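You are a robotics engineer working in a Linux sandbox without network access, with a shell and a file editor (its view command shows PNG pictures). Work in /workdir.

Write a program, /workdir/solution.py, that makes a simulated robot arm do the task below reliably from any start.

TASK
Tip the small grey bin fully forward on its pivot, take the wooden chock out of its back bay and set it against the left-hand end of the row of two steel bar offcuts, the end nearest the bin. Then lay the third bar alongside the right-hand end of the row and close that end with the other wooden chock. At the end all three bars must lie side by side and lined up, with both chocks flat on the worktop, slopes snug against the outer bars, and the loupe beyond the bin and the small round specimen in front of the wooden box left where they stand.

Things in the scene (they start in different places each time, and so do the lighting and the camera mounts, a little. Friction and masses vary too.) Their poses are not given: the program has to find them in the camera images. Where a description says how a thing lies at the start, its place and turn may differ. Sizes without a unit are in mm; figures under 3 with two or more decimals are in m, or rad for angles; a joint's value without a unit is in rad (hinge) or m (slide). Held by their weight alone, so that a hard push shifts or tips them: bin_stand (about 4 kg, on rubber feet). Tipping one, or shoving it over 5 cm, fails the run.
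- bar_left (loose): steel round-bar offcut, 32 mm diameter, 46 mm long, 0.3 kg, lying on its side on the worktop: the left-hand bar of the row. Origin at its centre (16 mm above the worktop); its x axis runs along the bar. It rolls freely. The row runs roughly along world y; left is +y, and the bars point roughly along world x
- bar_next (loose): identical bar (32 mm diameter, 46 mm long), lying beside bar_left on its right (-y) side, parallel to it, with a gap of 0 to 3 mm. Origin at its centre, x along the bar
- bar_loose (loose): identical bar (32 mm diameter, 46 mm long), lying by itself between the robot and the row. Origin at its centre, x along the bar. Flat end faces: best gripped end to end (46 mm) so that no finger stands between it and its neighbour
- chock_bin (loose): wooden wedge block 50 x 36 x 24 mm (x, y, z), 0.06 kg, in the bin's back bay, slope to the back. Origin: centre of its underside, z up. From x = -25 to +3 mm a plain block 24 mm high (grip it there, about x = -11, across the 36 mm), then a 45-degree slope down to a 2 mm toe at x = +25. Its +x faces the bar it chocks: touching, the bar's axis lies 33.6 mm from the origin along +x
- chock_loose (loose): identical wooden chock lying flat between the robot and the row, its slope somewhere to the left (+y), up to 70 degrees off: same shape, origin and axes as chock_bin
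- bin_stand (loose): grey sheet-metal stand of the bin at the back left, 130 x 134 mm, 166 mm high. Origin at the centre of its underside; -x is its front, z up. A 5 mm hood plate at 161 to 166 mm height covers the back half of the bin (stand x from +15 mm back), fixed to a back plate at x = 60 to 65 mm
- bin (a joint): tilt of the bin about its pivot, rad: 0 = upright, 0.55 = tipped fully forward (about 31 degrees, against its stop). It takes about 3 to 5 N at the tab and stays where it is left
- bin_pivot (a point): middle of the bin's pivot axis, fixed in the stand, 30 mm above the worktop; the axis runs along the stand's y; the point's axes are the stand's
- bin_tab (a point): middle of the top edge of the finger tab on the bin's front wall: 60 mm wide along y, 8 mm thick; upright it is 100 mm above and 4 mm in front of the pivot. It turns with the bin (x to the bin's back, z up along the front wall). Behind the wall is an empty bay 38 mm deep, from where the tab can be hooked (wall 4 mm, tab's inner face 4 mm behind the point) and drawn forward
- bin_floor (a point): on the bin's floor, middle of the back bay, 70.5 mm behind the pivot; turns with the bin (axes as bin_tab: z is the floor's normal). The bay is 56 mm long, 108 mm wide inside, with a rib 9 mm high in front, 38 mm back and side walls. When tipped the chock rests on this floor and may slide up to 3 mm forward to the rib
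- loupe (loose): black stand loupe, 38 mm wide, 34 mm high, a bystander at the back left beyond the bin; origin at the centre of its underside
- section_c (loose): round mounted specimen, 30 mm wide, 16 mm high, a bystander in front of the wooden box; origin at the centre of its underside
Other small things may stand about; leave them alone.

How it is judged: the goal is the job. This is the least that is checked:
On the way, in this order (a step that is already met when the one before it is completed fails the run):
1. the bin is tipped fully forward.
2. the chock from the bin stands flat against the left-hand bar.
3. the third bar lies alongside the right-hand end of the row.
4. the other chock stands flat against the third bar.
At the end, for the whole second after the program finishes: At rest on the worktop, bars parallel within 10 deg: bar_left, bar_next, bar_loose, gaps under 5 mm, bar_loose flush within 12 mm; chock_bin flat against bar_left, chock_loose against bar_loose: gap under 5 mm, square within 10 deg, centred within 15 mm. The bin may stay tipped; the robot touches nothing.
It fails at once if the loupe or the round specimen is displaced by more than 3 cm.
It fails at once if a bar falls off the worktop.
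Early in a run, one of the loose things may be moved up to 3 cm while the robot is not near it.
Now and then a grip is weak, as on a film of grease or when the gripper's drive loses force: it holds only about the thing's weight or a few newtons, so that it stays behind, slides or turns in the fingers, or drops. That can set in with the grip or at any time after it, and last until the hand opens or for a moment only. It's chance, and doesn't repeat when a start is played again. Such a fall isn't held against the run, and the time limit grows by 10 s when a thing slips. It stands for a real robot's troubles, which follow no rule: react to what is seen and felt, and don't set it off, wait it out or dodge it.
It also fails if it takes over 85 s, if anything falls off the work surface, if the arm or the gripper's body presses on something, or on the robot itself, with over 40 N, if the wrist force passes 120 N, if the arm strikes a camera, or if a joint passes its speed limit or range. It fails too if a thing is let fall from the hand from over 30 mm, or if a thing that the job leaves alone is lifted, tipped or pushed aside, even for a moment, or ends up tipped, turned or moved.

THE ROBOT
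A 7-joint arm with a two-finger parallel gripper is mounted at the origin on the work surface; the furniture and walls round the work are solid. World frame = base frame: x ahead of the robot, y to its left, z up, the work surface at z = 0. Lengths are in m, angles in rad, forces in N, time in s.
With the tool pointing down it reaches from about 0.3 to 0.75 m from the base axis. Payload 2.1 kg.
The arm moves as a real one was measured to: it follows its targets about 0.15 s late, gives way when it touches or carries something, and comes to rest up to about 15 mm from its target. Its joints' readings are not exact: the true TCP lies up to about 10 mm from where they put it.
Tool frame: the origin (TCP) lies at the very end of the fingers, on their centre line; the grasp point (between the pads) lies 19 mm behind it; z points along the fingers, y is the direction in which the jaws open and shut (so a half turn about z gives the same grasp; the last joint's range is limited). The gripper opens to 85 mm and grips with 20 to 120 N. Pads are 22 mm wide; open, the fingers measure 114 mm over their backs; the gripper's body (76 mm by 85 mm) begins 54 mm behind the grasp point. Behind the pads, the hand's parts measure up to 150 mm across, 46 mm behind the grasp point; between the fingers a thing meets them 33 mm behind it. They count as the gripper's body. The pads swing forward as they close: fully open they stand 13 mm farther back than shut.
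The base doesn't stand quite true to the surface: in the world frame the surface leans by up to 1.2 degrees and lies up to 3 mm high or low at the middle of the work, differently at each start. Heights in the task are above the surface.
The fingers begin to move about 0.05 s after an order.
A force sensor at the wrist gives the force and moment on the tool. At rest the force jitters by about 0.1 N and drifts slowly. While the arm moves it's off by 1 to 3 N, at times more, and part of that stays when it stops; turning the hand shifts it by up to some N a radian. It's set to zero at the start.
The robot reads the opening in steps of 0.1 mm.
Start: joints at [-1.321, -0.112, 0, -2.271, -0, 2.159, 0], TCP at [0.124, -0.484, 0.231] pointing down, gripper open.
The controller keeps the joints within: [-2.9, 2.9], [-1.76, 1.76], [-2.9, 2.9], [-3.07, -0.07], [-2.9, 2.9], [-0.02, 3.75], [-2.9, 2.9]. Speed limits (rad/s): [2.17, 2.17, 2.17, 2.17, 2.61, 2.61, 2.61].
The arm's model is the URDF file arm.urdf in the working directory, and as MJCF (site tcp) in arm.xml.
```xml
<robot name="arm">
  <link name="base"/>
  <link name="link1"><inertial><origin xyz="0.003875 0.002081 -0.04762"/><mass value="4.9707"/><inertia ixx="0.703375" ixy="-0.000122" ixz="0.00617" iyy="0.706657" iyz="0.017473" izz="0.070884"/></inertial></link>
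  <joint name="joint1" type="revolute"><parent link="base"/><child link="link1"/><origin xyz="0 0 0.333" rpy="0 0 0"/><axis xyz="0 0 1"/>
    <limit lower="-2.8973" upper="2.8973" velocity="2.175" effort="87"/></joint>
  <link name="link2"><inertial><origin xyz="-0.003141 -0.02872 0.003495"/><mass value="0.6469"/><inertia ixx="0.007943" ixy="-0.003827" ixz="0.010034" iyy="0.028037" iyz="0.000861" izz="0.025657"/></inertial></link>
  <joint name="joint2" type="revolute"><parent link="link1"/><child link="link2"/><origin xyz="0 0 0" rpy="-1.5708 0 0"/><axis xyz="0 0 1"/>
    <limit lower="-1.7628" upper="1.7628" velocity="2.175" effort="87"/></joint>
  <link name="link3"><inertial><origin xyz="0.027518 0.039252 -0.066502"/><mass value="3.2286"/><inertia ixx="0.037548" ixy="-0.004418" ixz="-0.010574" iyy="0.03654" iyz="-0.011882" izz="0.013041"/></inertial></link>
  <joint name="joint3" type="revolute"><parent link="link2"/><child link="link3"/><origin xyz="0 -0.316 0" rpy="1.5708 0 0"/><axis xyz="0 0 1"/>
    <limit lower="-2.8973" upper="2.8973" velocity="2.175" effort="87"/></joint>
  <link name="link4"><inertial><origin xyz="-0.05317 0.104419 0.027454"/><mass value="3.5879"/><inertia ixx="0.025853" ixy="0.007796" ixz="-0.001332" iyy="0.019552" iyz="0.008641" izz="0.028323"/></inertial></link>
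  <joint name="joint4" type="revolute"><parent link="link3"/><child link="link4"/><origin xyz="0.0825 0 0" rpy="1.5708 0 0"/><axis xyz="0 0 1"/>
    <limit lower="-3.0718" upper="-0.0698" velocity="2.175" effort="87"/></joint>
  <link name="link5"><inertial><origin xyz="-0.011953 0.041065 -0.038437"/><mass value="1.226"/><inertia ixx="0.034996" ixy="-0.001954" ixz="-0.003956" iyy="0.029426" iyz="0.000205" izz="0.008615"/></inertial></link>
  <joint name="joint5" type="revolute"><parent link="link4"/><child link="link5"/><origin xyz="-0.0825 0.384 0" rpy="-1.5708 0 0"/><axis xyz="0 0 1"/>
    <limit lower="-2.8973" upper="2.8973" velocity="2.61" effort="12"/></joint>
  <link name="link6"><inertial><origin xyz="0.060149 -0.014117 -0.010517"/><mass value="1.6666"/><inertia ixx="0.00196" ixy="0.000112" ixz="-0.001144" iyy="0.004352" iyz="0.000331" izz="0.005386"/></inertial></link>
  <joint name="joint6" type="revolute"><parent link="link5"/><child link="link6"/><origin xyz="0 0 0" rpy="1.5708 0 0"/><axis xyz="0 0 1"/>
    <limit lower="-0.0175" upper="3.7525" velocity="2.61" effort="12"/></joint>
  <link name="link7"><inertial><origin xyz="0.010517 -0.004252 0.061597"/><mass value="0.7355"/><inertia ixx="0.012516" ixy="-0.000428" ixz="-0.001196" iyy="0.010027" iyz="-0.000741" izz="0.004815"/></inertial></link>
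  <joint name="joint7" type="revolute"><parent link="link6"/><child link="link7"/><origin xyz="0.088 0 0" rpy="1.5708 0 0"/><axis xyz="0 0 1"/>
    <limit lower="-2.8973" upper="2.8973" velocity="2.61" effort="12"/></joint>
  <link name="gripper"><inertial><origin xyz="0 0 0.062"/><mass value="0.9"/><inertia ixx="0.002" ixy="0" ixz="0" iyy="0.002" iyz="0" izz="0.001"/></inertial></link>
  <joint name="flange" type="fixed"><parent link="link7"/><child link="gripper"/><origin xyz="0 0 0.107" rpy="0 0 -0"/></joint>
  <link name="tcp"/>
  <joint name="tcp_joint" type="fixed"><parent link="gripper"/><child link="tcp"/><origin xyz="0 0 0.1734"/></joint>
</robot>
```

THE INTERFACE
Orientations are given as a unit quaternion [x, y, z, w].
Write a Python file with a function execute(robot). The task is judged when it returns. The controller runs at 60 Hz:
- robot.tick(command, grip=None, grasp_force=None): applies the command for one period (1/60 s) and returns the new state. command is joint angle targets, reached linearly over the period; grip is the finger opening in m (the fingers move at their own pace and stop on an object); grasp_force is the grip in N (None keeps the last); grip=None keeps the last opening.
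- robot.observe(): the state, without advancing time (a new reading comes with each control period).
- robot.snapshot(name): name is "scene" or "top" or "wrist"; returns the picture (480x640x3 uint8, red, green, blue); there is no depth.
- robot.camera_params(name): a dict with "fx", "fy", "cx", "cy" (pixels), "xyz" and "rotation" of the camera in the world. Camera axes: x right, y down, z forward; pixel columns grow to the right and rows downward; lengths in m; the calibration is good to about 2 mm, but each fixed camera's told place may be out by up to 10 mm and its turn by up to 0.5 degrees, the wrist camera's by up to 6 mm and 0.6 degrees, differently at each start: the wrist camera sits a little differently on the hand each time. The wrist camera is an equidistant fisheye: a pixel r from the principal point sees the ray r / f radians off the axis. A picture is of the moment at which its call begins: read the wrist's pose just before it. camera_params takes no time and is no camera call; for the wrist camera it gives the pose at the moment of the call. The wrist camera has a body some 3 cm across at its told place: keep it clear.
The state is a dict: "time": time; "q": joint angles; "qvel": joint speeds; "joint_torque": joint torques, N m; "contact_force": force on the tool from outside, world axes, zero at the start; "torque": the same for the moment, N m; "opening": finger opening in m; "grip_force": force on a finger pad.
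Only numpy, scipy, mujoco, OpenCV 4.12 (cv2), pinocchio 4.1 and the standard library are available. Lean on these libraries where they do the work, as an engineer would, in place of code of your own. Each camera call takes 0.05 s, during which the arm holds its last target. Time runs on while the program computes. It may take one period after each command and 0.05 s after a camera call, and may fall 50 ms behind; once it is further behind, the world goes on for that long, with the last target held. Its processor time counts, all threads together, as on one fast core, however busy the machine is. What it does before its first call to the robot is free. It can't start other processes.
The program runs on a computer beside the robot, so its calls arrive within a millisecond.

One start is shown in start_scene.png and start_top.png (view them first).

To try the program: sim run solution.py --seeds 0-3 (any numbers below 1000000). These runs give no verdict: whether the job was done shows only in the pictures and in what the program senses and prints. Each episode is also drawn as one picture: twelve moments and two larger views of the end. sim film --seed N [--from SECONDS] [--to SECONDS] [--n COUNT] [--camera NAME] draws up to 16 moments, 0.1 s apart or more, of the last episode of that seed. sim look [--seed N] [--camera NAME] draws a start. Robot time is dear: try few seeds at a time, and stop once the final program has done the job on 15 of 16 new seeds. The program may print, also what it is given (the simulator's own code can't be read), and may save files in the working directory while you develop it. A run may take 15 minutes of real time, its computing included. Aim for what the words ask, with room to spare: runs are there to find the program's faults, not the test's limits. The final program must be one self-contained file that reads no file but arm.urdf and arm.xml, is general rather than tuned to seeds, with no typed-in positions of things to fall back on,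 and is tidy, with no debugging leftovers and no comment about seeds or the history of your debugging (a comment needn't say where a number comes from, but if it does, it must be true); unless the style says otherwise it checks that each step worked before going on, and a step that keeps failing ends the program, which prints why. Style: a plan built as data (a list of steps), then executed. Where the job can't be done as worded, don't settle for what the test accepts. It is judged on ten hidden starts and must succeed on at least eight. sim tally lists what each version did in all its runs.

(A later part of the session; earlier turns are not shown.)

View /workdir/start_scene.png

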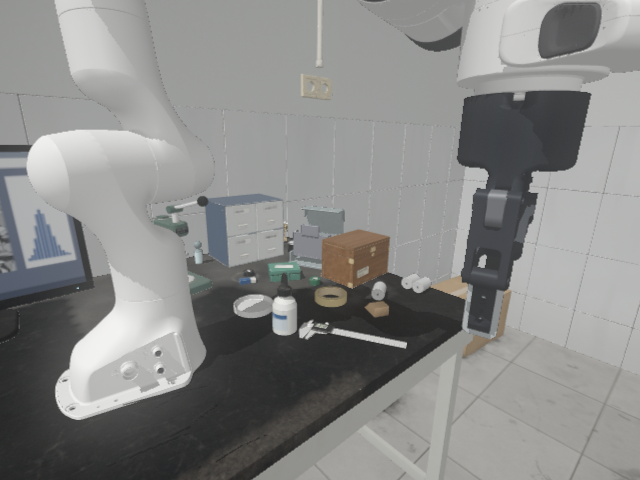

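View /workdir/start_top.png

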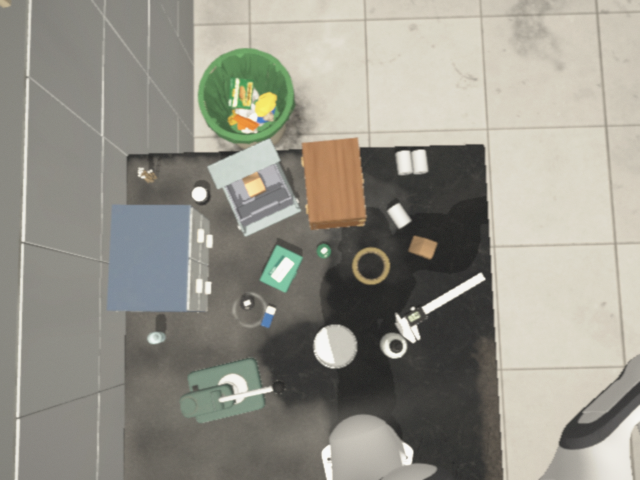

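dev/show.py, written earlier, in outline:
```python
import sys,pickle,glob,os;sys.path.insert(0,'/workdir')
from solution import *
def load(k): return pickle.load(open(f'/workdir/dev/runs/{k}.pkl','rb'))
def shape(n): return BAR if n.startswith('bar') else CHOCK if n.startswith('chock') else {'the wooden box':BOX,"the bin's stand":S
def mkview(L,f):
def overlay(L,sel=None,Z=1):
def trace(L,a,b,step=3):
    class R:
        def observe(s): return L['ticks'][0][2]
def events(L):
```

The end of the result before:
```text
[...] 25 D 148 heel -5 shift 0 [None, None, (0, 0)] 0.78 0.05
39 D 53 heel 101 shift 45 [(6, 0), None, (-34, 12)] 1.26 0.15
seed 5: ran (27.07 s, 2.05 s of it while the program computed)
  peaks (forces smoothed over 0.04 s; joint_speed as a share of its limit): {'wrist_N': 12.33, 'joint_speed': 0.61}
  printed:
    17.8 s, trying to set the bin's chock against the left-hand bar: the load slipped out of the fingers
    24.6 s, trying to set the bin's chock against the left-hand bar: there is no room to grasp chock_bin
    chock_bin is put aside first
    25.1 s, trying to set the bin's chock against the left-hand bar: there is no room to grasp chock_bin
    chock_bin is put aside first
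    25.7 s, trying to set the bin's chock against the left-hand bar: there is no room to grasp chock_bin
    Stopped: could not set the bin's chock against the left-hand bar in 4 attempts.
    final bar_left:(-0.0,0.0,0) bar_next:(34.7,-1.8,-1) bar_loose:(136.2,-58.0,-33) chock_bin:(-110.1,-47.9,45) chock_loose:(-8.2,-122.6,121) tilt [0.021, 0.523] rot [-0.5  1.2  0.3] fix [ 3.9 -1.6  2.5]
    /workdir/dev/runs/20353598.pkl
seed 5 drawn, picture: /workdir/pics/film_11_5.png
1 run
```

```bash
cd /workdir; python3 dev/show.py 20353598 f | awk '$1>9' | cut -c1-200; python3 - <<'E'
import sys;sys.path.insert(0,'/workdir/dev')
from show import *
L=load(20353598);overlay(L,list(range(len(L['shots'])-6,len(L['shots']))),1)
E
```

View /workdir/dev/a.png

```text
10 hock_bin [337.8   9.7   0.8] [-71.7   1.5   0.3] 0.39|
10 hock_bin [335.1   0.8  25.6] [-83.3 -88.5 -79.5] 0.46|
10 hock_bin [363.4   4.   24.6] [-98.8   1.5 179.6] 0.39|
10 hock_bin [355.6   0.8  18.5] [-56.2   1.4  90.7] 0.38|
10 hock_bin [350.2   6.8  18.7] [-120.8    1.2  -90.9] 0.52|
11 hock_bin [341.8  37.6   1.5] [63.3 -1.3  0.8] 0.30|
11 hock_bin [353.7  32.   26.3] [-83.3 -88.5   2. ] 0.34|
11 hock_bin [347.5  34.2  25.4] [-160.4    0.3  178.5] 0.30|
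11 hock_bin [347.7  31.6  19.3] [-174.2   -0.    88.5] 0.44|
11 hock_bin [358.6  36.6  19.4] [ 48.6  -1.  -88.9] 0.39|
11 hock_bin [550.8   3.6 112. ] [-50.6   1.3   0.8] 0.91|
11 hock_bin [550.6   4.  137. ] [-83.3 -88.5  32.3] 0.74|
11 hock_bin [551.1   2.9 136. ] [129.7  -1.3 179.2] 0.78|
11 hock_bin [556.8   5.7 130. ] [-55.6   1.3  90.7] 0.61|
11 hock_bin [557.1   7.4 130.1] [ 36.   -0.7 -88.7] 0.62|
12 bar_left [ 582.5 -108.3   -3.4] [-95.6   1.5  -0.3] 0.84|
12 bar_next [ 577.3 -142.6   -6.1] [-96.6   1.5  -0.4] 0.81|
12 ck_loose [461.3 -88.1  -3. ] [25.8 -0.5  1.4] 0.96|
13 hock_bin [549.7   2.3 107.7] [-50.9   1.3   0.8] 0.99|
14 hock_bin [547.7   2.1 106.3] [-50.3   1.3   0.8] 0.90|
15 hock_bin [546.    3.2 104.2] [-50.9   1.3   0.8] 0.82|
```

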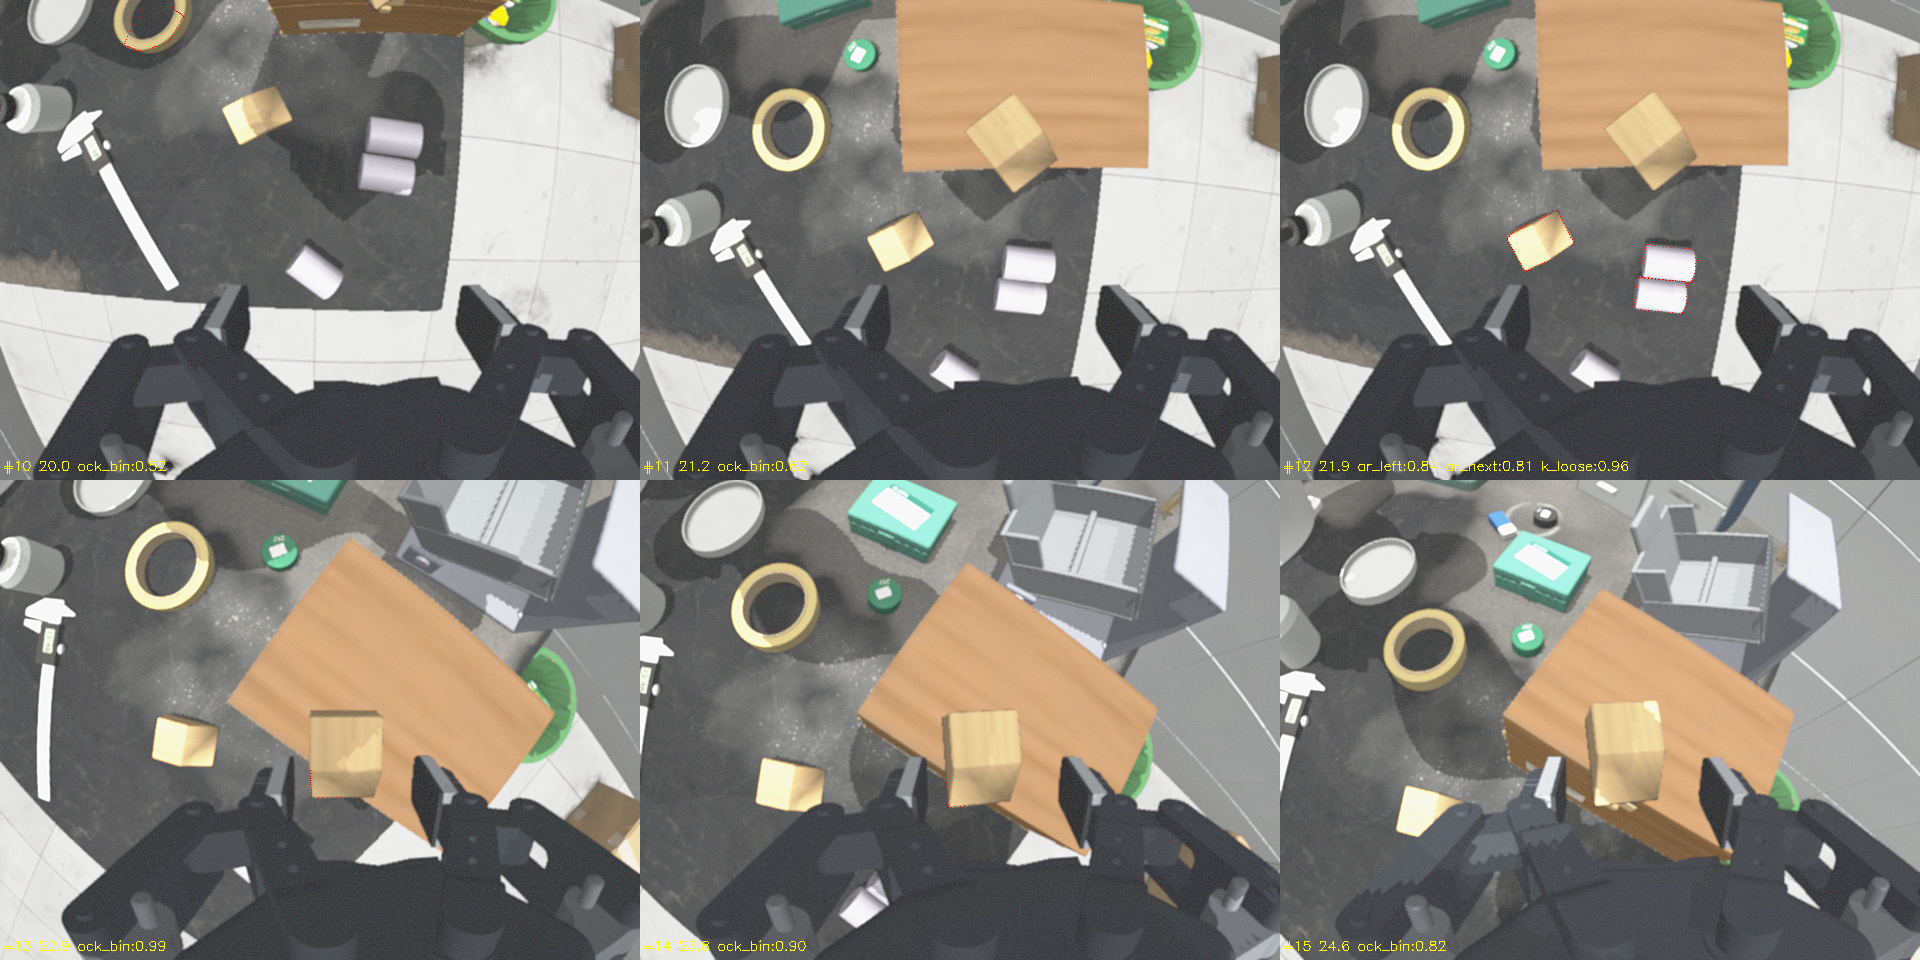

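```bash
cd /workdir && wc -l solution.py && sed -n 1,620p solution.py
```

```bash
cd /workdir && sed -n '621,$p' solution.py
```

```bash
cd /workdir && cat dev/rec.py dev/inj1.py dev/show.py; ls dev dev/runs; sim tally
```

```text
1457 solution.py
"""Tips a bin, then closes a row of three steel bars with two wooden chocks.

The top camera finds everything roughly. The wrist camera, calibrated on the finger pads, measures
each thing again just before it is handled, by fitting its outline to the picture. The job itself
is the list of steps that make_plan builds.

Frames: the hand's frame is the tool's, turned so that z points up the fingers; its jaws close along
y and the camera sits on its -x side. Bars and chocks have their origin on their underside, and x
along the row, so that they too are gripped along y.
"""
import itertools
from collections import Counter, deque
from dataclasses import dataclass
from functools import lru_cache

import cv2
import mujoco
import numpy as np
from numpy.linalg import inv, norm
from scipy.interpolate import CubicSpline
from scipy.ndimage import gaussian_filter1d, maximum_filter1d
from scipy.optimize import least_squares
from scipy.spatial import ConvexHull
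from scipy.spatial.transform import Rotation

cv2.setNumThreads(1)
MM = 1e-3
RATE = 60
ATTEMPTS = 4
UP = np.array([0.0, 0.0, 1.0])


class Trouble(Exception):
    """Something did not go as planned; the step may be tried again."""


# ------------------------------------------------------------------ poses

def pose(xyz=(0, 0, 0), yaw=0.0, pitch=0.0, roll=0.0):
    T = np.eye(4)
    T[:3, :3] = Rotation.from_euler("ZYX", [yaw, pitch, roll]).as_matrix()
    T[:3, 3] = xyz
    return T


def shift(x=0.0, y=0.0, z=0.0):
    T = np.eye(4)
    T[:3, 3] = x, y, z
    return T


def nudge(delta):
    """The pose for a shift delta[:3] and a rotation vector delta[3:]."""
    T = shift(*delta[:3])
    T[:3, :3] = cv2.Rodrigues(np.array(delta[3:], float))[0]
    return T


def about(frame, T):
    """The motion T, given in `frame`, as a motion in the world."""
    return frame @ T @ inv(frame)


def turned(T, a, b, centre):
    """T turned about `centre` by the least rotation that takes direction a to direction b."""
    turn = Rotation.align_vectors([b], [a])[0].as_rotvec()
    return about(shift(*centre), nudge([0, 0, 0, *turn])) @ T


def apply(T, points):
    return points @ T[:3, :3].T + T[:3, 3]


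def yaw_of(T):
    return np.arctan2(T[1, 0], T[0, 0])


def wrap(angle):
    return (angle + np.pi) % (2 * np.pi) - np.pi


def wrist_turn(T):
    """The hand's turn away from the arm's own direction, which the last joint has to make."""
    return wrap(yaw_of(T) - np.arctan2(T[1, 3], T[0, 3]))


def coordinates(T):
    """x, y, z, yaw, pitch, roll of a hand pose, with the yaw unwrapped as the last joint sees it."""
    _, pitch, roll = Rotation.from_matrix(T[:3, :3]).as_euler("ZYX")
    return np.r_[T[:3, 3], np.arctan2(T[1, 3], T[0, 3]) + wrist_turn(T), pitch, roll]


def upright(T):
    """T with its axes renamed so that z is the one that is most nearly vertical."""
    frame = T.copy()
    frame[:3, :3] = np.roll(T[:3, :3], 2 - abs(T[2, :3]).argmax(), axis=1)
    return frame


def unit(v):
    return v / (norm(v, axis=-1, keepdims=True) + 1e-12)


# ------------------------------------------------------------------ shapes

FAR = 15 * MM


def block(xs, ys, zs):
    return np.array(list(itertools.product(xs, ys, zs)), float)


class Shape:
    """A union of convex solids, given by their corners in mm, with points along their edges."""

    def __init__(self, solids, spacing):
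        self.faces, rows = [], []
        for corners in solids:
            hull = ConvexHull(corners * MM)
            self.faces.append(np.unique(hull.equations.round(7), axis=0))
            normals = hull.equations[:, :3]
            for i, k in np.ndindex(hull.neighbors.shape):
                j = hull.neighbors[i, k]
                if i < j and normals[i] @ normals[j] < 0.9999:
                    a, b = hull.points[np.delete(hull.simplices[i], k)]
                    count = max(1, round(norm(b - a) / (spacing * MM)))
                    points = a + np.outer((np.arange(count) + 0.5) / count, b - a)
                    rows.append(np.c_[points, np.tile(np.r_[unit(b - a), normals[i], normals[j]], (count, 1))])
        self.points, self.tangents, self.normals_a, self.normals_b = np.hsplit(np.vstack(rows), 4)
        self.corners = np.vstack(solids) * MM
        self.low, self.high = self.corners.min(0), self.corners.max(0)
        self.middle = (self.low + self.high) / 2
        self.hull_points = np.vstack([self.corners, self.points])

    def blocks(self, eye, points, margin=0.0, reach=1.0):
        """Which lines from eye to points (own frame), drawn out to `reach` lengths, meet the shape."""
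        hit = np.zeros(len(points), bool)
        for faces in self.faces:
            slope = (points - eye) @ faces[:, :3].T
            at = (margin - faces[:, 3] - faces[:, :3] @ eye) / np.where(abs(slope) < 1e-12, 1e-12, slope)
            enter = np.where(slope < 0, at, 0).max(1)
            leave = np.where(slope < 0, reach, at).min(1)
            hit |= enter < np.minimum(leave, reach)
        return hit

    def distance(self, points):
        """A lower bound, at most FAR, of the distance from points (own frame) to the shape."""
        points = points[((points > self.low - FAR) & (points < self.high + FAR)).all(1)]
        if not len(points):
            return FAR
        return min(FAR, *((faces[:, :3] @ points.T + faces[:, 3:]).max(0).min() for faces in self.faces))


@dataclass(eq=False)
class Thing:
    name: str
    shape: Shape
    T: np.ndarray
    look: str = None            # which picture channel shows it, see View
    margin: float = 1.5 * MM    # how far the hand is to stay from it

    @property
    def middle(self):
        return apply(self.T, self.shape.middle)

    def gap(self, shape, T):
        """The distance, at most FAR, to another shape at pose T."""
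        relative = inv(self.T) @ T
        corners = apply(relative, shape.corners)
        if (corners.min(0) > self.shape.high + FAR).any() or (corners.max(0) < self.shape.low - FAR).any():
            return FAR
        return min(self.shape.distance(apply(relative, shape.hull_points)),
                   shape.distance(apply(inv(relative), self.shape.hull_points)))

    def covers(self, point):
        """Whether the point is over or under the thing."""
        local = apply(inv(self.T), point)[:2]
        return ((local > self.shape.low[:2]) & (local < self.shape.high[:2])).all()


# Sizes that the task does not give were measured in wrist pictures.
CHOCK = Shape([np.array([(x, y, z) for x, z in [(-25, 0), (-25, 24), (3, 24), (25, 2), (25, 0)]
                         for y in (-18, 18)], float)], 2.5)
BAR = Shape([np.array([(16 * np.sin(a), y, 16 + 16 * np.cos(a)) for y in (-23, 23)
                       for a in np.arange(32) * np.pi / 16])], 3.5)
BOX = Shape([block((-82.5, 82.5), (-57.5, 57.5), (0, 112)), block((-14, 14), (-63, 63), (68, 92))], 6)
STAND = Shape([block((15, 65), (-67, 67), (161, 166)), block((60, 65), (-67, 67), (5, 162)),
               block((-65, 65), (-67, 67), (0, 5))], 6)
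BIN = Shape([block((-8, 0), (-30, 30), (72, 100)), block((-4, 0), (-58, 58), (0, 74)),
             block((98.5, 102.5), (-58, 58), (0, 38)), block((38.5, 42.5), (-54, 54), (0, 9))]
            + [block((0, 98.5), (54 * s, 58 * s), (0, 38)) for s in (-1, 1)]
            + [block((0, 26), (54 * s, 58 * s), (38, 74)) for s in (-1, 1)], 6)
PIVOT = shift(-45.5 * MM, 0, 30 * MM)   # in the stand
BAY = shift(70.5 * MM)                  # in the bin
FULL_TILT = 0.55
BAR_PITCH = 32 * MM
CHOCK_REACH = 33.6 * MM
HALF_TURN = pose(yaw=np.pi)
# The ways a chock can lie: flat, on its back, upside down, on either side.
RESTS = [pose(pitch=p, roll=r) for p, r in np.pi / 2 * np.array([(0, 0), (-1, 0), (0, 2), (0, 1), (0, -1)])]


def pad_retreat(opening):
    """How far the pads stand behind the TCP: they swing on links 57.5 mm long."""
    return 0.0572 - np.sqrt(0.0575 ** 2 - (opening / 2 - 0.0057) ** 2)


def pad_solids(opening, tip=11.0):
    y, z = opening / 2 / MM + 0.3, pad_retreat(opening) / MM
    return [np.vstack([block((-tip, tip), (s * y, s * (y + 6.4)), (z,)),
                       block((-11, 11), (s * y, s * (y + 6.4)), (z + 37.5,))]) for s in (-1, 1)]


def link_solids(opening):
    y, z = opening / 2 / MM, pad_retreat(opening) / MM
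    solids = []
    for s in (-1, 1):
        solids += [block((-8, 8), (s * (y + 6), s * (y + 14.5)), (z + 18, z + 45)),
                   np.vstack([block((-20, 20), (s * (y + 1), s * (y + 14)), (z + 39, z + 50)),
                              block((-20, 20), (s * 7, s * 20), (105,))]),
                   np.vstack([block((-14, 14), (s * (y + 14),), (z + 39,)),
                              block((-14, 14), (s * (y + 32),), (z + 45, z + 56)),
                              block((-14, 14), (s * 30, s * 69), (95, 115))])]
    return solids


@lru_cache(maxsize=None)
def hand_shape(opening_mm):
    """The fingers, the gripper's body, the camera and the wrist, for keeping clear of things."""
    opening = opening_mm * MM
    body = np.vstack([block((-38, 38), (-26, 26), (73, 170)), block((-26, 26), (-42.5, 42.5), (73, 170))])
    camera, wrist = block((-89, -38), (-30, 8), (124, 170)), block((-50, 50), (-50, 50), (170, 280))
    return Shape([*pad_solids(opening), *link_solids(opening), body, camera, wrist], 12)


@lru_cache(maxsize=None)
def hand_mask(opening_mm):
    """The parts of the hand that the wrist camera sees."""
    opening = opening_mm * MM
    return Shape(pad_solids(opening) + link_solids(opening) + [block((-25, 25), (-42, 42), (87, 100))], 200)


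# ------------------------------------------------------------------ pictures

STRONG_EDGE = {"sheet": 10, "black": 25, "steel": 25, "wood": 25, "pale wood": 30}  # in grey levels


class View:
    """One picture with its camera pose; `mask` is the hand, where it is in the picture."""

    def __init__(self, image, params, T, fisheye, mask=None):
        self.T, self.fisheye, self.mask = T, fisheye, mask
        self.focal = np.array([params["fx"], params["fy"]])
        self.centre = np.array([params["cx"], params["cy"]])
        self.colour = cv2.GaussianBlur(image.astype(np.float32), (0, 0), 0.8)
        red, green, blue = cv2.split(self.colour)
        grey = cv2.cvtColor(self.colour, cv2.COLOR_RGB2GRAY)
        # For each look, a channel in which such a thing is brighter than what surrounds it.
        self.channel = {"sheet": grey, "black": -grey, "steel": np.minimum(blue, 2 * blue - red),
                        "wood": red - blue, "pale wood": 3 * (1.75 * green - 0.75 * red - blue)}

    def project(self, points):
        p = (points - self.T[:3, 3]) @ self.T[:3, :3]
        if self.fisheye:
            r = np.hypot(p[..., 0], p[..., 1]) + 1e-12
            scale = np.arctan2(r, p[..., 2]) / r
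        else:
            scale = 1 / p[..., 2]
        return p[..., :2] * scale[..., None] * self.focal + self.centre

    def on_level(self, pixels, height):
        """Where the rays of these pixels meet the level plane at that height."""
        xy = (pixels - self.centre) / self.focal
        r = norm(xy, axis=1, keepdims=True) + 1e-12
        rays = np.c_[xy, r / np.tan(r) if self.fisheye else np.ones_like(r)] @ self.T[:3, :3].T
        return self.T[:3, 3] + rays * (height - self.T[2, 3]) / rays[:, 2:]

    @staticmethod
    def sample(channel, pixels):
        flat = pixels.reshape(len(pixels), -1, 2).astype(np.float32)
        values = cv2.remap(channel, flat, None, cv2.INTER_LINEAR, borderMode=cv2.BORDER_REPLICATE)
        return values.reshape(pixels.shape[:-1])

    def contrast(self, look, pixels, normals, seams, span=0.5):
        """The fall in brightness outwards across an edge; where two bars meet, the depth of the dark seam."""
        channel = self.channel[look]
        fall = self.sample(channel, pixels - span * normals) - self.sample(channel, pixels + span * normals)
        if not seams.any():
            return fall
        sides = [self.sample(channel, pixels + way * max(span, 2.0) * normals) for way in (-1, 1)]
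        return np.where(seams, (sides[0] + sides[1]) / 2 - self.sample(channel, pixels), fall)

    def edges(self, thing, others=()):
        """The thing's visible edge points (own frame), their pixels, outward image normals and seam flags.

        The edges are its outline; for sheet metal, the borders of its upper faces, which catch the light.
        """
        shape = thing.shape
        eye = apply(inv(thing.T), self.T[:3, 3])
        a, b = shape.normals_a, shape.normals_b
        front_a, front_b = ((eye - shape.points) * a).sum(1) > 0, ((eye - shape.points) * b).sum(1) > 0
        if thing.look == "sheet":
            keep = front_a & (a[:, 2] > 0.9) | front_b & (b[:, 2] > 0.9)
            outward = (a + b) * (1, 1, 0)
        else:
            keep, outward = front_a != front_b, a + b
        keep = np.flatnonzero(keep)
        if len(shape.faces) > 1:
            reach = 1.0 if thing.look == "sheet" else 3.0
            keep = keep[~shape.blocks(eye, shape.points[keep] + 0.5 * MM * (a + b)[keep], 0.0, reach)]
        points = shape.points[keep]
        world = apply(thing.T, points)
        pixels = self.project(world)
        along, out = (self.project(apply(thing.T, points + 0.1 * MM * way[keep])) - pixels
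                      for way in (shape.tangents, outward))
        normals = unit(along)[:, ::-1] * (1, -1)
        normals *= np.where((normals * out).sum(1) < 0, -1, 1)[:, None]
        seen = ((pixels > 6) & (pixels < (634, 474))).all(1)
        seams = np.zeros_like(seen)
        for other in [*others, self.mask]:
            if other is None or other is thing:
                continue
            lines = apply(inv(other.T), self.T[:3, 3]), apply(inv(other.T), world)
            if thing.look == other.look == "steel":
                seams |= other.shape.blocks(*lines, 0.7 * MM, 3.0)
                seen &= ~other.shape.blocks(*lines, -1.0 * MM)
            else:   # there is no outline against the same colour behind it
                seen &= ~other.shape.blocks(*lines, 0.8 * MM, 3.0 if thing.look == other.look != "sheet" else 1.0)
        return points[seen], pixels[seen], normals[seen], seams[seen]

    def match(self, thing, others, reach):
        """Pairs the thing's edge points with the picture's edges up to `reach` pixels away."""
        points, pixels, normals, seams = self.edges(thing, others)
        if not len(points):
            return points, pixels, normals, np.zeros(0, bool)
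        offsets = np.arange(-reach - 0.5, reach + 1, 0.5)
        lines = pixels[:, None] + offsets[:, None] * normals[:, None]
        fall = self.contrast(thing.look, lines, normals[:, None], seams[:, None])
        if thing.look == "steel":   # past the worktop's edge, the floor behind a bar is the brighter
            fall = np.where(seams[:, None], fall, np.maximum(fall, -0.3 * fall))
        left, mid, right = fall[:, :-2], fall[:, 1:-1], fall[:, 2:]
        merit = np.where((mid >= left) & (mid > right) & (mid > STRONG_EDGE[thing.look] / 10), np.sqrt(abs(mid)), 0)
        merit = merit * np.exp(-0.5 * (offsets[1:-1] / reach) ** 2)
        best = np.arange(len(points)), merit.argmax(1)
        bend = np.minimum(left[best] - 2 * mid[best] + right[best], -1e-6)
        found = merit[best] > 0
        away = found * (offsets[1:-1][best[1]] + 0.25 * (left[best] - right[best]) / bend)
        return points, pixels + away[:, None] * normals, normals, found

    def outlines(self, mask, height, smallest, largest):
        """The outlines, in mm at that height, of the mask's patches that are in reach and of that area."""
        contours = cv2.findContours(mask.astype(np.uint8), cv2.RETR_EXTERNAL, cv2.CHAIN_APPROX_SIMPLE)[0]
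        outlines = [(self.on_level(c[:, 0], height)[:, :2] / MM).astype(np.float32) for c in contours]
        return [o for o in outlines if smallest < cv2.contourArea(o) < largest and 250 < norm(o.mean(0)) < 750]

    def patches(self, mask, height, smallest, largest):
        """Level poses, x along the longer side, of the patches that `outlines` finds."""
        rectangles = map(cv2.minAreaRect, self.outlines(mask, height, smallest, largest))
        return [pose((x * MM, y * MM, 0), np.radians(angle + 90 * (width > length)))
                for (x, y), (length, width), angle in rectangles]

    def without(self, mask, things, border):
        """The mask with these things, and a border of so many pixels round them, wiped out."""
        mask = mask.astype(np.uint8)
        for thing in things:
            outline = cv2.convexHull(self.project(apply(thing.T, thing.shape.corners)).astype(np.int32))
            cv2.fillConvexPoly(mask, outline, 0)
            cv2.polylines(mask, [outline], True, 0, 2 * border)
        return mask

    def wooden(self):
        red, green, blue = cv2.split(self.colour)
        return (red - blue > 0.25 * red) & (red - blue > 22) & (red > green)

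    def raised(self):
        """By how much small things are brighter than the worktop round them, in the top picture."""
        return cv2.morphologyEx(self.colour.max(2), cv2.MORPH_TOPHAT, np.ones((31, 31), np.uint8))

    def colourless(self):
        return self.colour.min(2) > 0.8 * self.colour.max(2)


def span(size, spacing):
    return np.arange(-round(size / spacing), round(size / spacing) + 1) * spacing


def square(size, spacing):
    return block(span(size, spacing), span(size, spacing), [0])


def turns(T, size, spacing):
    """T turned about the nearly vertical one of its axes, by up to `size` either way."""
    return [about(upright(T), pose(yaw=yaw)) @ T for yaw in span(size, spacing)]


def search(view, things, others, poses, shifts, blur):
    """Moves the things, as one, to where their edges best meet the picture, and returns the score.

    The first thing tries each of `poses`, moved by each of `shifts` (world axes).
    """
    layout = [inv(things[0].T) @ thing.T for thing in things]
    rivals = [other.middle for other in others if other.shape is things[0].shape and other not in things]
    best_score, best = -np.inf, things[0].T
    for T in poses:
        for thing, relative in zip(things, layout):
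            thing.T = T @ relative
        parts = [view.edges(thing, things if len(poses) > 1 else [*things, *others]) for thing in things]
        points = np.vstack([apply(thing.T, part[0]) for thing, part in zip(things, parts)])
        normals = np.vstack([part[2] for part in parts]).astype(np.float32)
        seams = np.concatenate([part[3] for part in parts])
        if len(points) < 10:
            continue
        stride = len(points) // 90 + 1
        pixels = view.project(points[::stride] + shifts[:, None]).astype(np.float32)
        fall = view.contrast(things[0].look, pixels, normals[::stride], seams[::stride], blur)
        score = np.tanh(fall / STRONG_EDGE[things[0].look]).mean(1) * len(points) / (len(points) + 5)
        for rival, thing in itertools.product(rivals, things):
            score[norm(thing.middle + shifts - rival, axis=1) < 22 * MM] = -1
        if score.max() > best_score:
            best_score, best = score.max(), shift(*shifts[score.argmax()]) @ T
    for thing, relative in zip(things, layout):
        thing.T = best @ relative
    return best_score


def fit(view, things, freedoms, others=(), reaches=(6, 3, 2)):
    """Fits poses to the picture's edges and returns each thing's share of edge points that agree.

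    A freedom (things, frame, spread) lets those things move together along and about the axes of
    `frame`, with six standard deviations; zero holds an axis.
    """
    start = {thing: thing.T for movers, _, _ in freedoms for thing in movers}
    spread = np.array([freedom[2] for freedom in freedoms], float)
    frames = [(movers, frame, inv(frame)) for movers, frame, _ in freedoms]
    everything = list(dict.fromkeys([*things, *others]))

    def place(x):
        deltas = np.zeros_like(spread)
        deltas[spread > 0] = x * spread[spread > 0]
        for thing, T in start.items():
            thing.T = T
        for (movers, frame, back), delta in zip(frames, deltas):
            move = frame @ nudge(delta) @ back
            for thing in movers:
                thing.T = move @ thing.T

    def misses():
        return [((view.project(apply(thing.T, points)) - pixels) * normals).sum(1)
                for thing, (points, pixels, normals, _) in zip(things, pairs)]

    def residuals(x):
        place(x)
        miss = np.concatenate(misses()) / (reach / 3)
        return np.r_[0.5 * found * np.sign(miss) * np.sqrt(np.log1p(miss ** 2)), x]

    x = np.zeros((spread > 0).sum())
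    for reach in reaches:
        pairs = [view.match(thing, everything, reach) for thing in things]
        found = np.concatenate([pair[3] for pair in pairs])
        x = least_squares(residuals, x, max_nfev=4).x
        place(x)
    return {thing: (pair[3] & (abs(miss) < 1.2)).sum() / max(len(miss), 15)
            for thing, pair, miss in zip(things, pairs, misses())}


def sliding(thing, size=3 * MM, turn=0.06):
    """The freedom of a thing that lies on a surface."""
    return [thing], upright(thing.T), (size, size, 0, 0, 0, turn)


# ------------------------------------------------------------------ the arm

def smooth_path(start, goals, pace=1.0):
    """One row per tick of minimum-jerk moves to each goal, overlapping at the corners.

    A row holds the hand's coordinates, which set the timing, and anything to be carried along after them.
    """
    legs, begin, end, last = [], 0.0, 0.0, start
    for goal in goals:
        step = goal - last
        length, angle = norm(step[:3]), norm(step[3:6])
        duration = max(2.0 * np.sqrt(length), 3.75 * length, 0.8 * np.sqrt(angle), 0.8 * angle, 0.25) / pace
        if legs:
            begin = end - 0.4 * min(duration, legs[-1][1])
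        legs.append((begin, duration, step))
        end, last = begin + duration, goal
    times = np.arange(1, np.ceil(end * RATE) + 1) / RATE
    path = np.tile(start, (len(times), 1))
    for begin, duration, step in legs:
        u = np.clip((times - begin) / duration, 0, 1)
        path += np.outer(u ** 3 * (10 - 15 * u + 6 * u * u), step)
    return path


class Arm:
    """Follows hand paths closely by inverting a model of the arm's springs, damping and friction."""

    # Identified from logged motion: joint and flange springs and dampers, friction, delay in ticks.
    JOINT_SPRING = np.diag([40.0, 30, 50, 25, 35, 25, 10])
    JOINT_DAMPER = np.diag([4.4, 6.5, 5.5, 5, 3, 2, 1])
    FLANGE_SPRING = np.diag([750.0] * 3 + [15.0] * 3)
    FLANGE_DAMPER = np.diag([37.0] * 3 + [2.0] * 3)
    FRICTION = np.array([0.9, 1.0, 0.6, 0.9, 0.77, 0.85, 0.48])
    DELAY = 5
    MAX_SPEED = 0.6 * np.array([2.17] * 4 + [2.61] * 3)
    MAX_ACCELERATION = 6.0
    WEIGHTS = np.array([20.0] * 3 + [1.0] * 3)   # of position against orientation
    RELUCTANCE = np.array([1, 1, 4, 1, 1, 1, 1])  # swinging the elbow out is the last resort
    GRIP = 50.0
    TOOL_TO_HAND = np.diag([1.0, -1, -1, 1])

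    def __init__(self, robot):
        self.model = mujoco.MjModel.from_xml_path("arm.xml")
        self.data = mujoco.MjData(self.model)
        self.robot = robot
        self.state = robot.observe()
        self.targets = deque([self.state["q"]] * (self.DELAY + 2), self.DELAY + 2)
        self.bias = np.zeros(7)
        self.load = 0.0             # weight carried, N
        self.opening = 0.085        # as ordered
        self.held_width = None      # while set, a thing lost from the fingers stops the arm

    def forward(self, q):
        self.data.qpos[:] = q
        mujoco.mj_kinematics(self.model, self.data)
        T = shift(*self.data.site_xpos[0])
        T[:3, :3] = self.data.site_xmat[0].reshape(3, 3)
        return T @ self.TOOL_TO_HAND

    def jacobian(self, point):
        """At the joint angles last given to `forward`."""
        J = np.zeros((6, 7))
        mujoco.mj_comPos(self.model, self.data)
        mujoco.mj_jac(self.model, self.data, J[:3], J[3:], point, self.model.nbody - 1)
        return J

    def inverse(self, T, seed, pull, rounds=3):
        """Joint angles for hand pose T, pulled towards `seed`.

        Reaching into the bin straightens the wrist; the pull then trades a little of the hand's
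        orientation for not spinning the joints.
        """
        q, stay = seed, np.diag(pull * self.RELUCTANCE) ** 2
        for _ in range(rounds):
            now = self.forward(q)
            error = np.r_[T[:3, 3] - now[:3, 3], cv2.Rodrigues(T[:3, :3] @ now[:3, :3].T)[0][:, 0]]
            J = self.WEIGHTS[:, None] * self.jacobian(now[:3, 3].copy())
            step = np.linalg.solve(J.T @ J + stay, J.T @ (self.WEIGHTS * error) + stay @ (seed - q))
            q = q + step / max(1, norm(step) / 0.25)
        return q

    def joints_for(self, T, near):
        """Joint angles for T: the nearest to `near` after a short move, else those of a plain posture."""
        offset = inv(self.forward(near)) @ T
        q = near
        if norm(offset[:3, 3]) > 0.1 or np.trace(offset[:3, :3]) < 2.98:
            azimuth = np.arctan2(T[1, 3], T[0, 3])
            q = np.array([azimuth, 0.2, 0, -2.3, 0, 2.5, -wrist_turn(T)])
        for rounds in (12, 4, 4, 4):
            q = self.inverse(T, q, 0.05, rounds)
        if (q < self.model.jnt_range[:, 0] + 0.05).any() or (q > self.model.jnt_range[:, 1] - 0.05).any():
            raise Trouble("the move would take a joint to the end of its range")
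        return q

    def plan(self, poses, pace):
        """Joint targets, one row per tick, for a path through the poses, slowed where joints would be hurried."""
        corners = list(itertools.accumulate(poses, lambda q, T: self.joints_for(T, q), initial=self.targets[-1]))
        start, *goals = (np.r_[coordinates(self.forward(q)), q] for q in corners)
        joints = [corners[0], *(self.inverse(pose(row[:3], *row[3:6]), row[6:], 0.2)
                                for row in smooth_path(start, goals, pace))]
        speed = np.diff(joints, axis=0) * RATE
        acceleration = np.gradient(speed, axis=0) * RATE
        haste = np.maximum(abs(speed) / self.MAX_SPEED, np.sqrt(abs(acceleration) / self.MAX_ACCELERATION)).max(1)
        stretch = gaussian_filter1d(maximum_filter1d(np.maximum(haste, 1), 21), 7, mode="nearest")
        ticks = np.r_[0, np.cumsum(stretch)]
        return CubicSpline(ticks, joints)(np.linspace(0, ticks[-1], int(ticks[-1]) + 2)[1:])

    @property
    def hand(self):
        return self.forward(self.state["q"])

    @property
    def aim(self):
        return self.forward(self.targets[-1])

    @property
    def force(self):
        return np.array(self.state["contact_force"])

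    @property
    def dropped(self):
        return self.held_width is not None and self.state["opening"] < self.held_width - 5 * MM

    def tick(self, q=None):
        previous = self.targets[-1]
        q = previous if q is None else q
        speed = (q - previous) * RATE
        acceleration = np.clip((q - 2 * previous + self.targets[-2]) * RATE ** 2, -8, 8)
        self.targets.append(q)
        error = self.targets[0] - self.state["q"]
        self.forward(q)
        J = self.jacobian(self.data.xpos[-1])
        spring = self.JOINT_SPRING + J.T @ self.FLANGE_SPRING @ J
        damper = self.JOINT_DAMPER + J.T @ self.FLANGE_DAMPER @ J
        inertial = np.zeros(7)
        mujoco.mj_crb(self.model, self.data)
        mujoco.mj_mulM(self.model, self.data, inertial, acceleration)
        moving = np.tanh(speed / 0.01)
        friction = self.FRICTION * (0.85 * moving + 0.75 * (1 - abs(moving)) * np.tanh(error / 0.0015))
        self.bias = np.clip(self.bias + 2.2 / RATE * spring @ error, -4 * self.FRICTION, 4 * self.FRICTION)
        torque = inertial + damper @ speed + friction + self.bias + self.load * J[2]
        self.state = self.robot.tick(q + 0.5 * error + np.linalg.solve(spring, torque), self.opening, self.GRIP)

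    def settle(self, within=np.inf, longest=0.5):
        """Waits until the arm is still and no farther than `within` from its goal, sideways."""
        for count in range(round(longest * RATE)):
            self.tick()
            still = count > self.DELAY + 2 and abs(self.state["qvel"]).max() < 0.015
            if still and norm((self.hand - self.aim)[:2, 3]) < within:
                return
```

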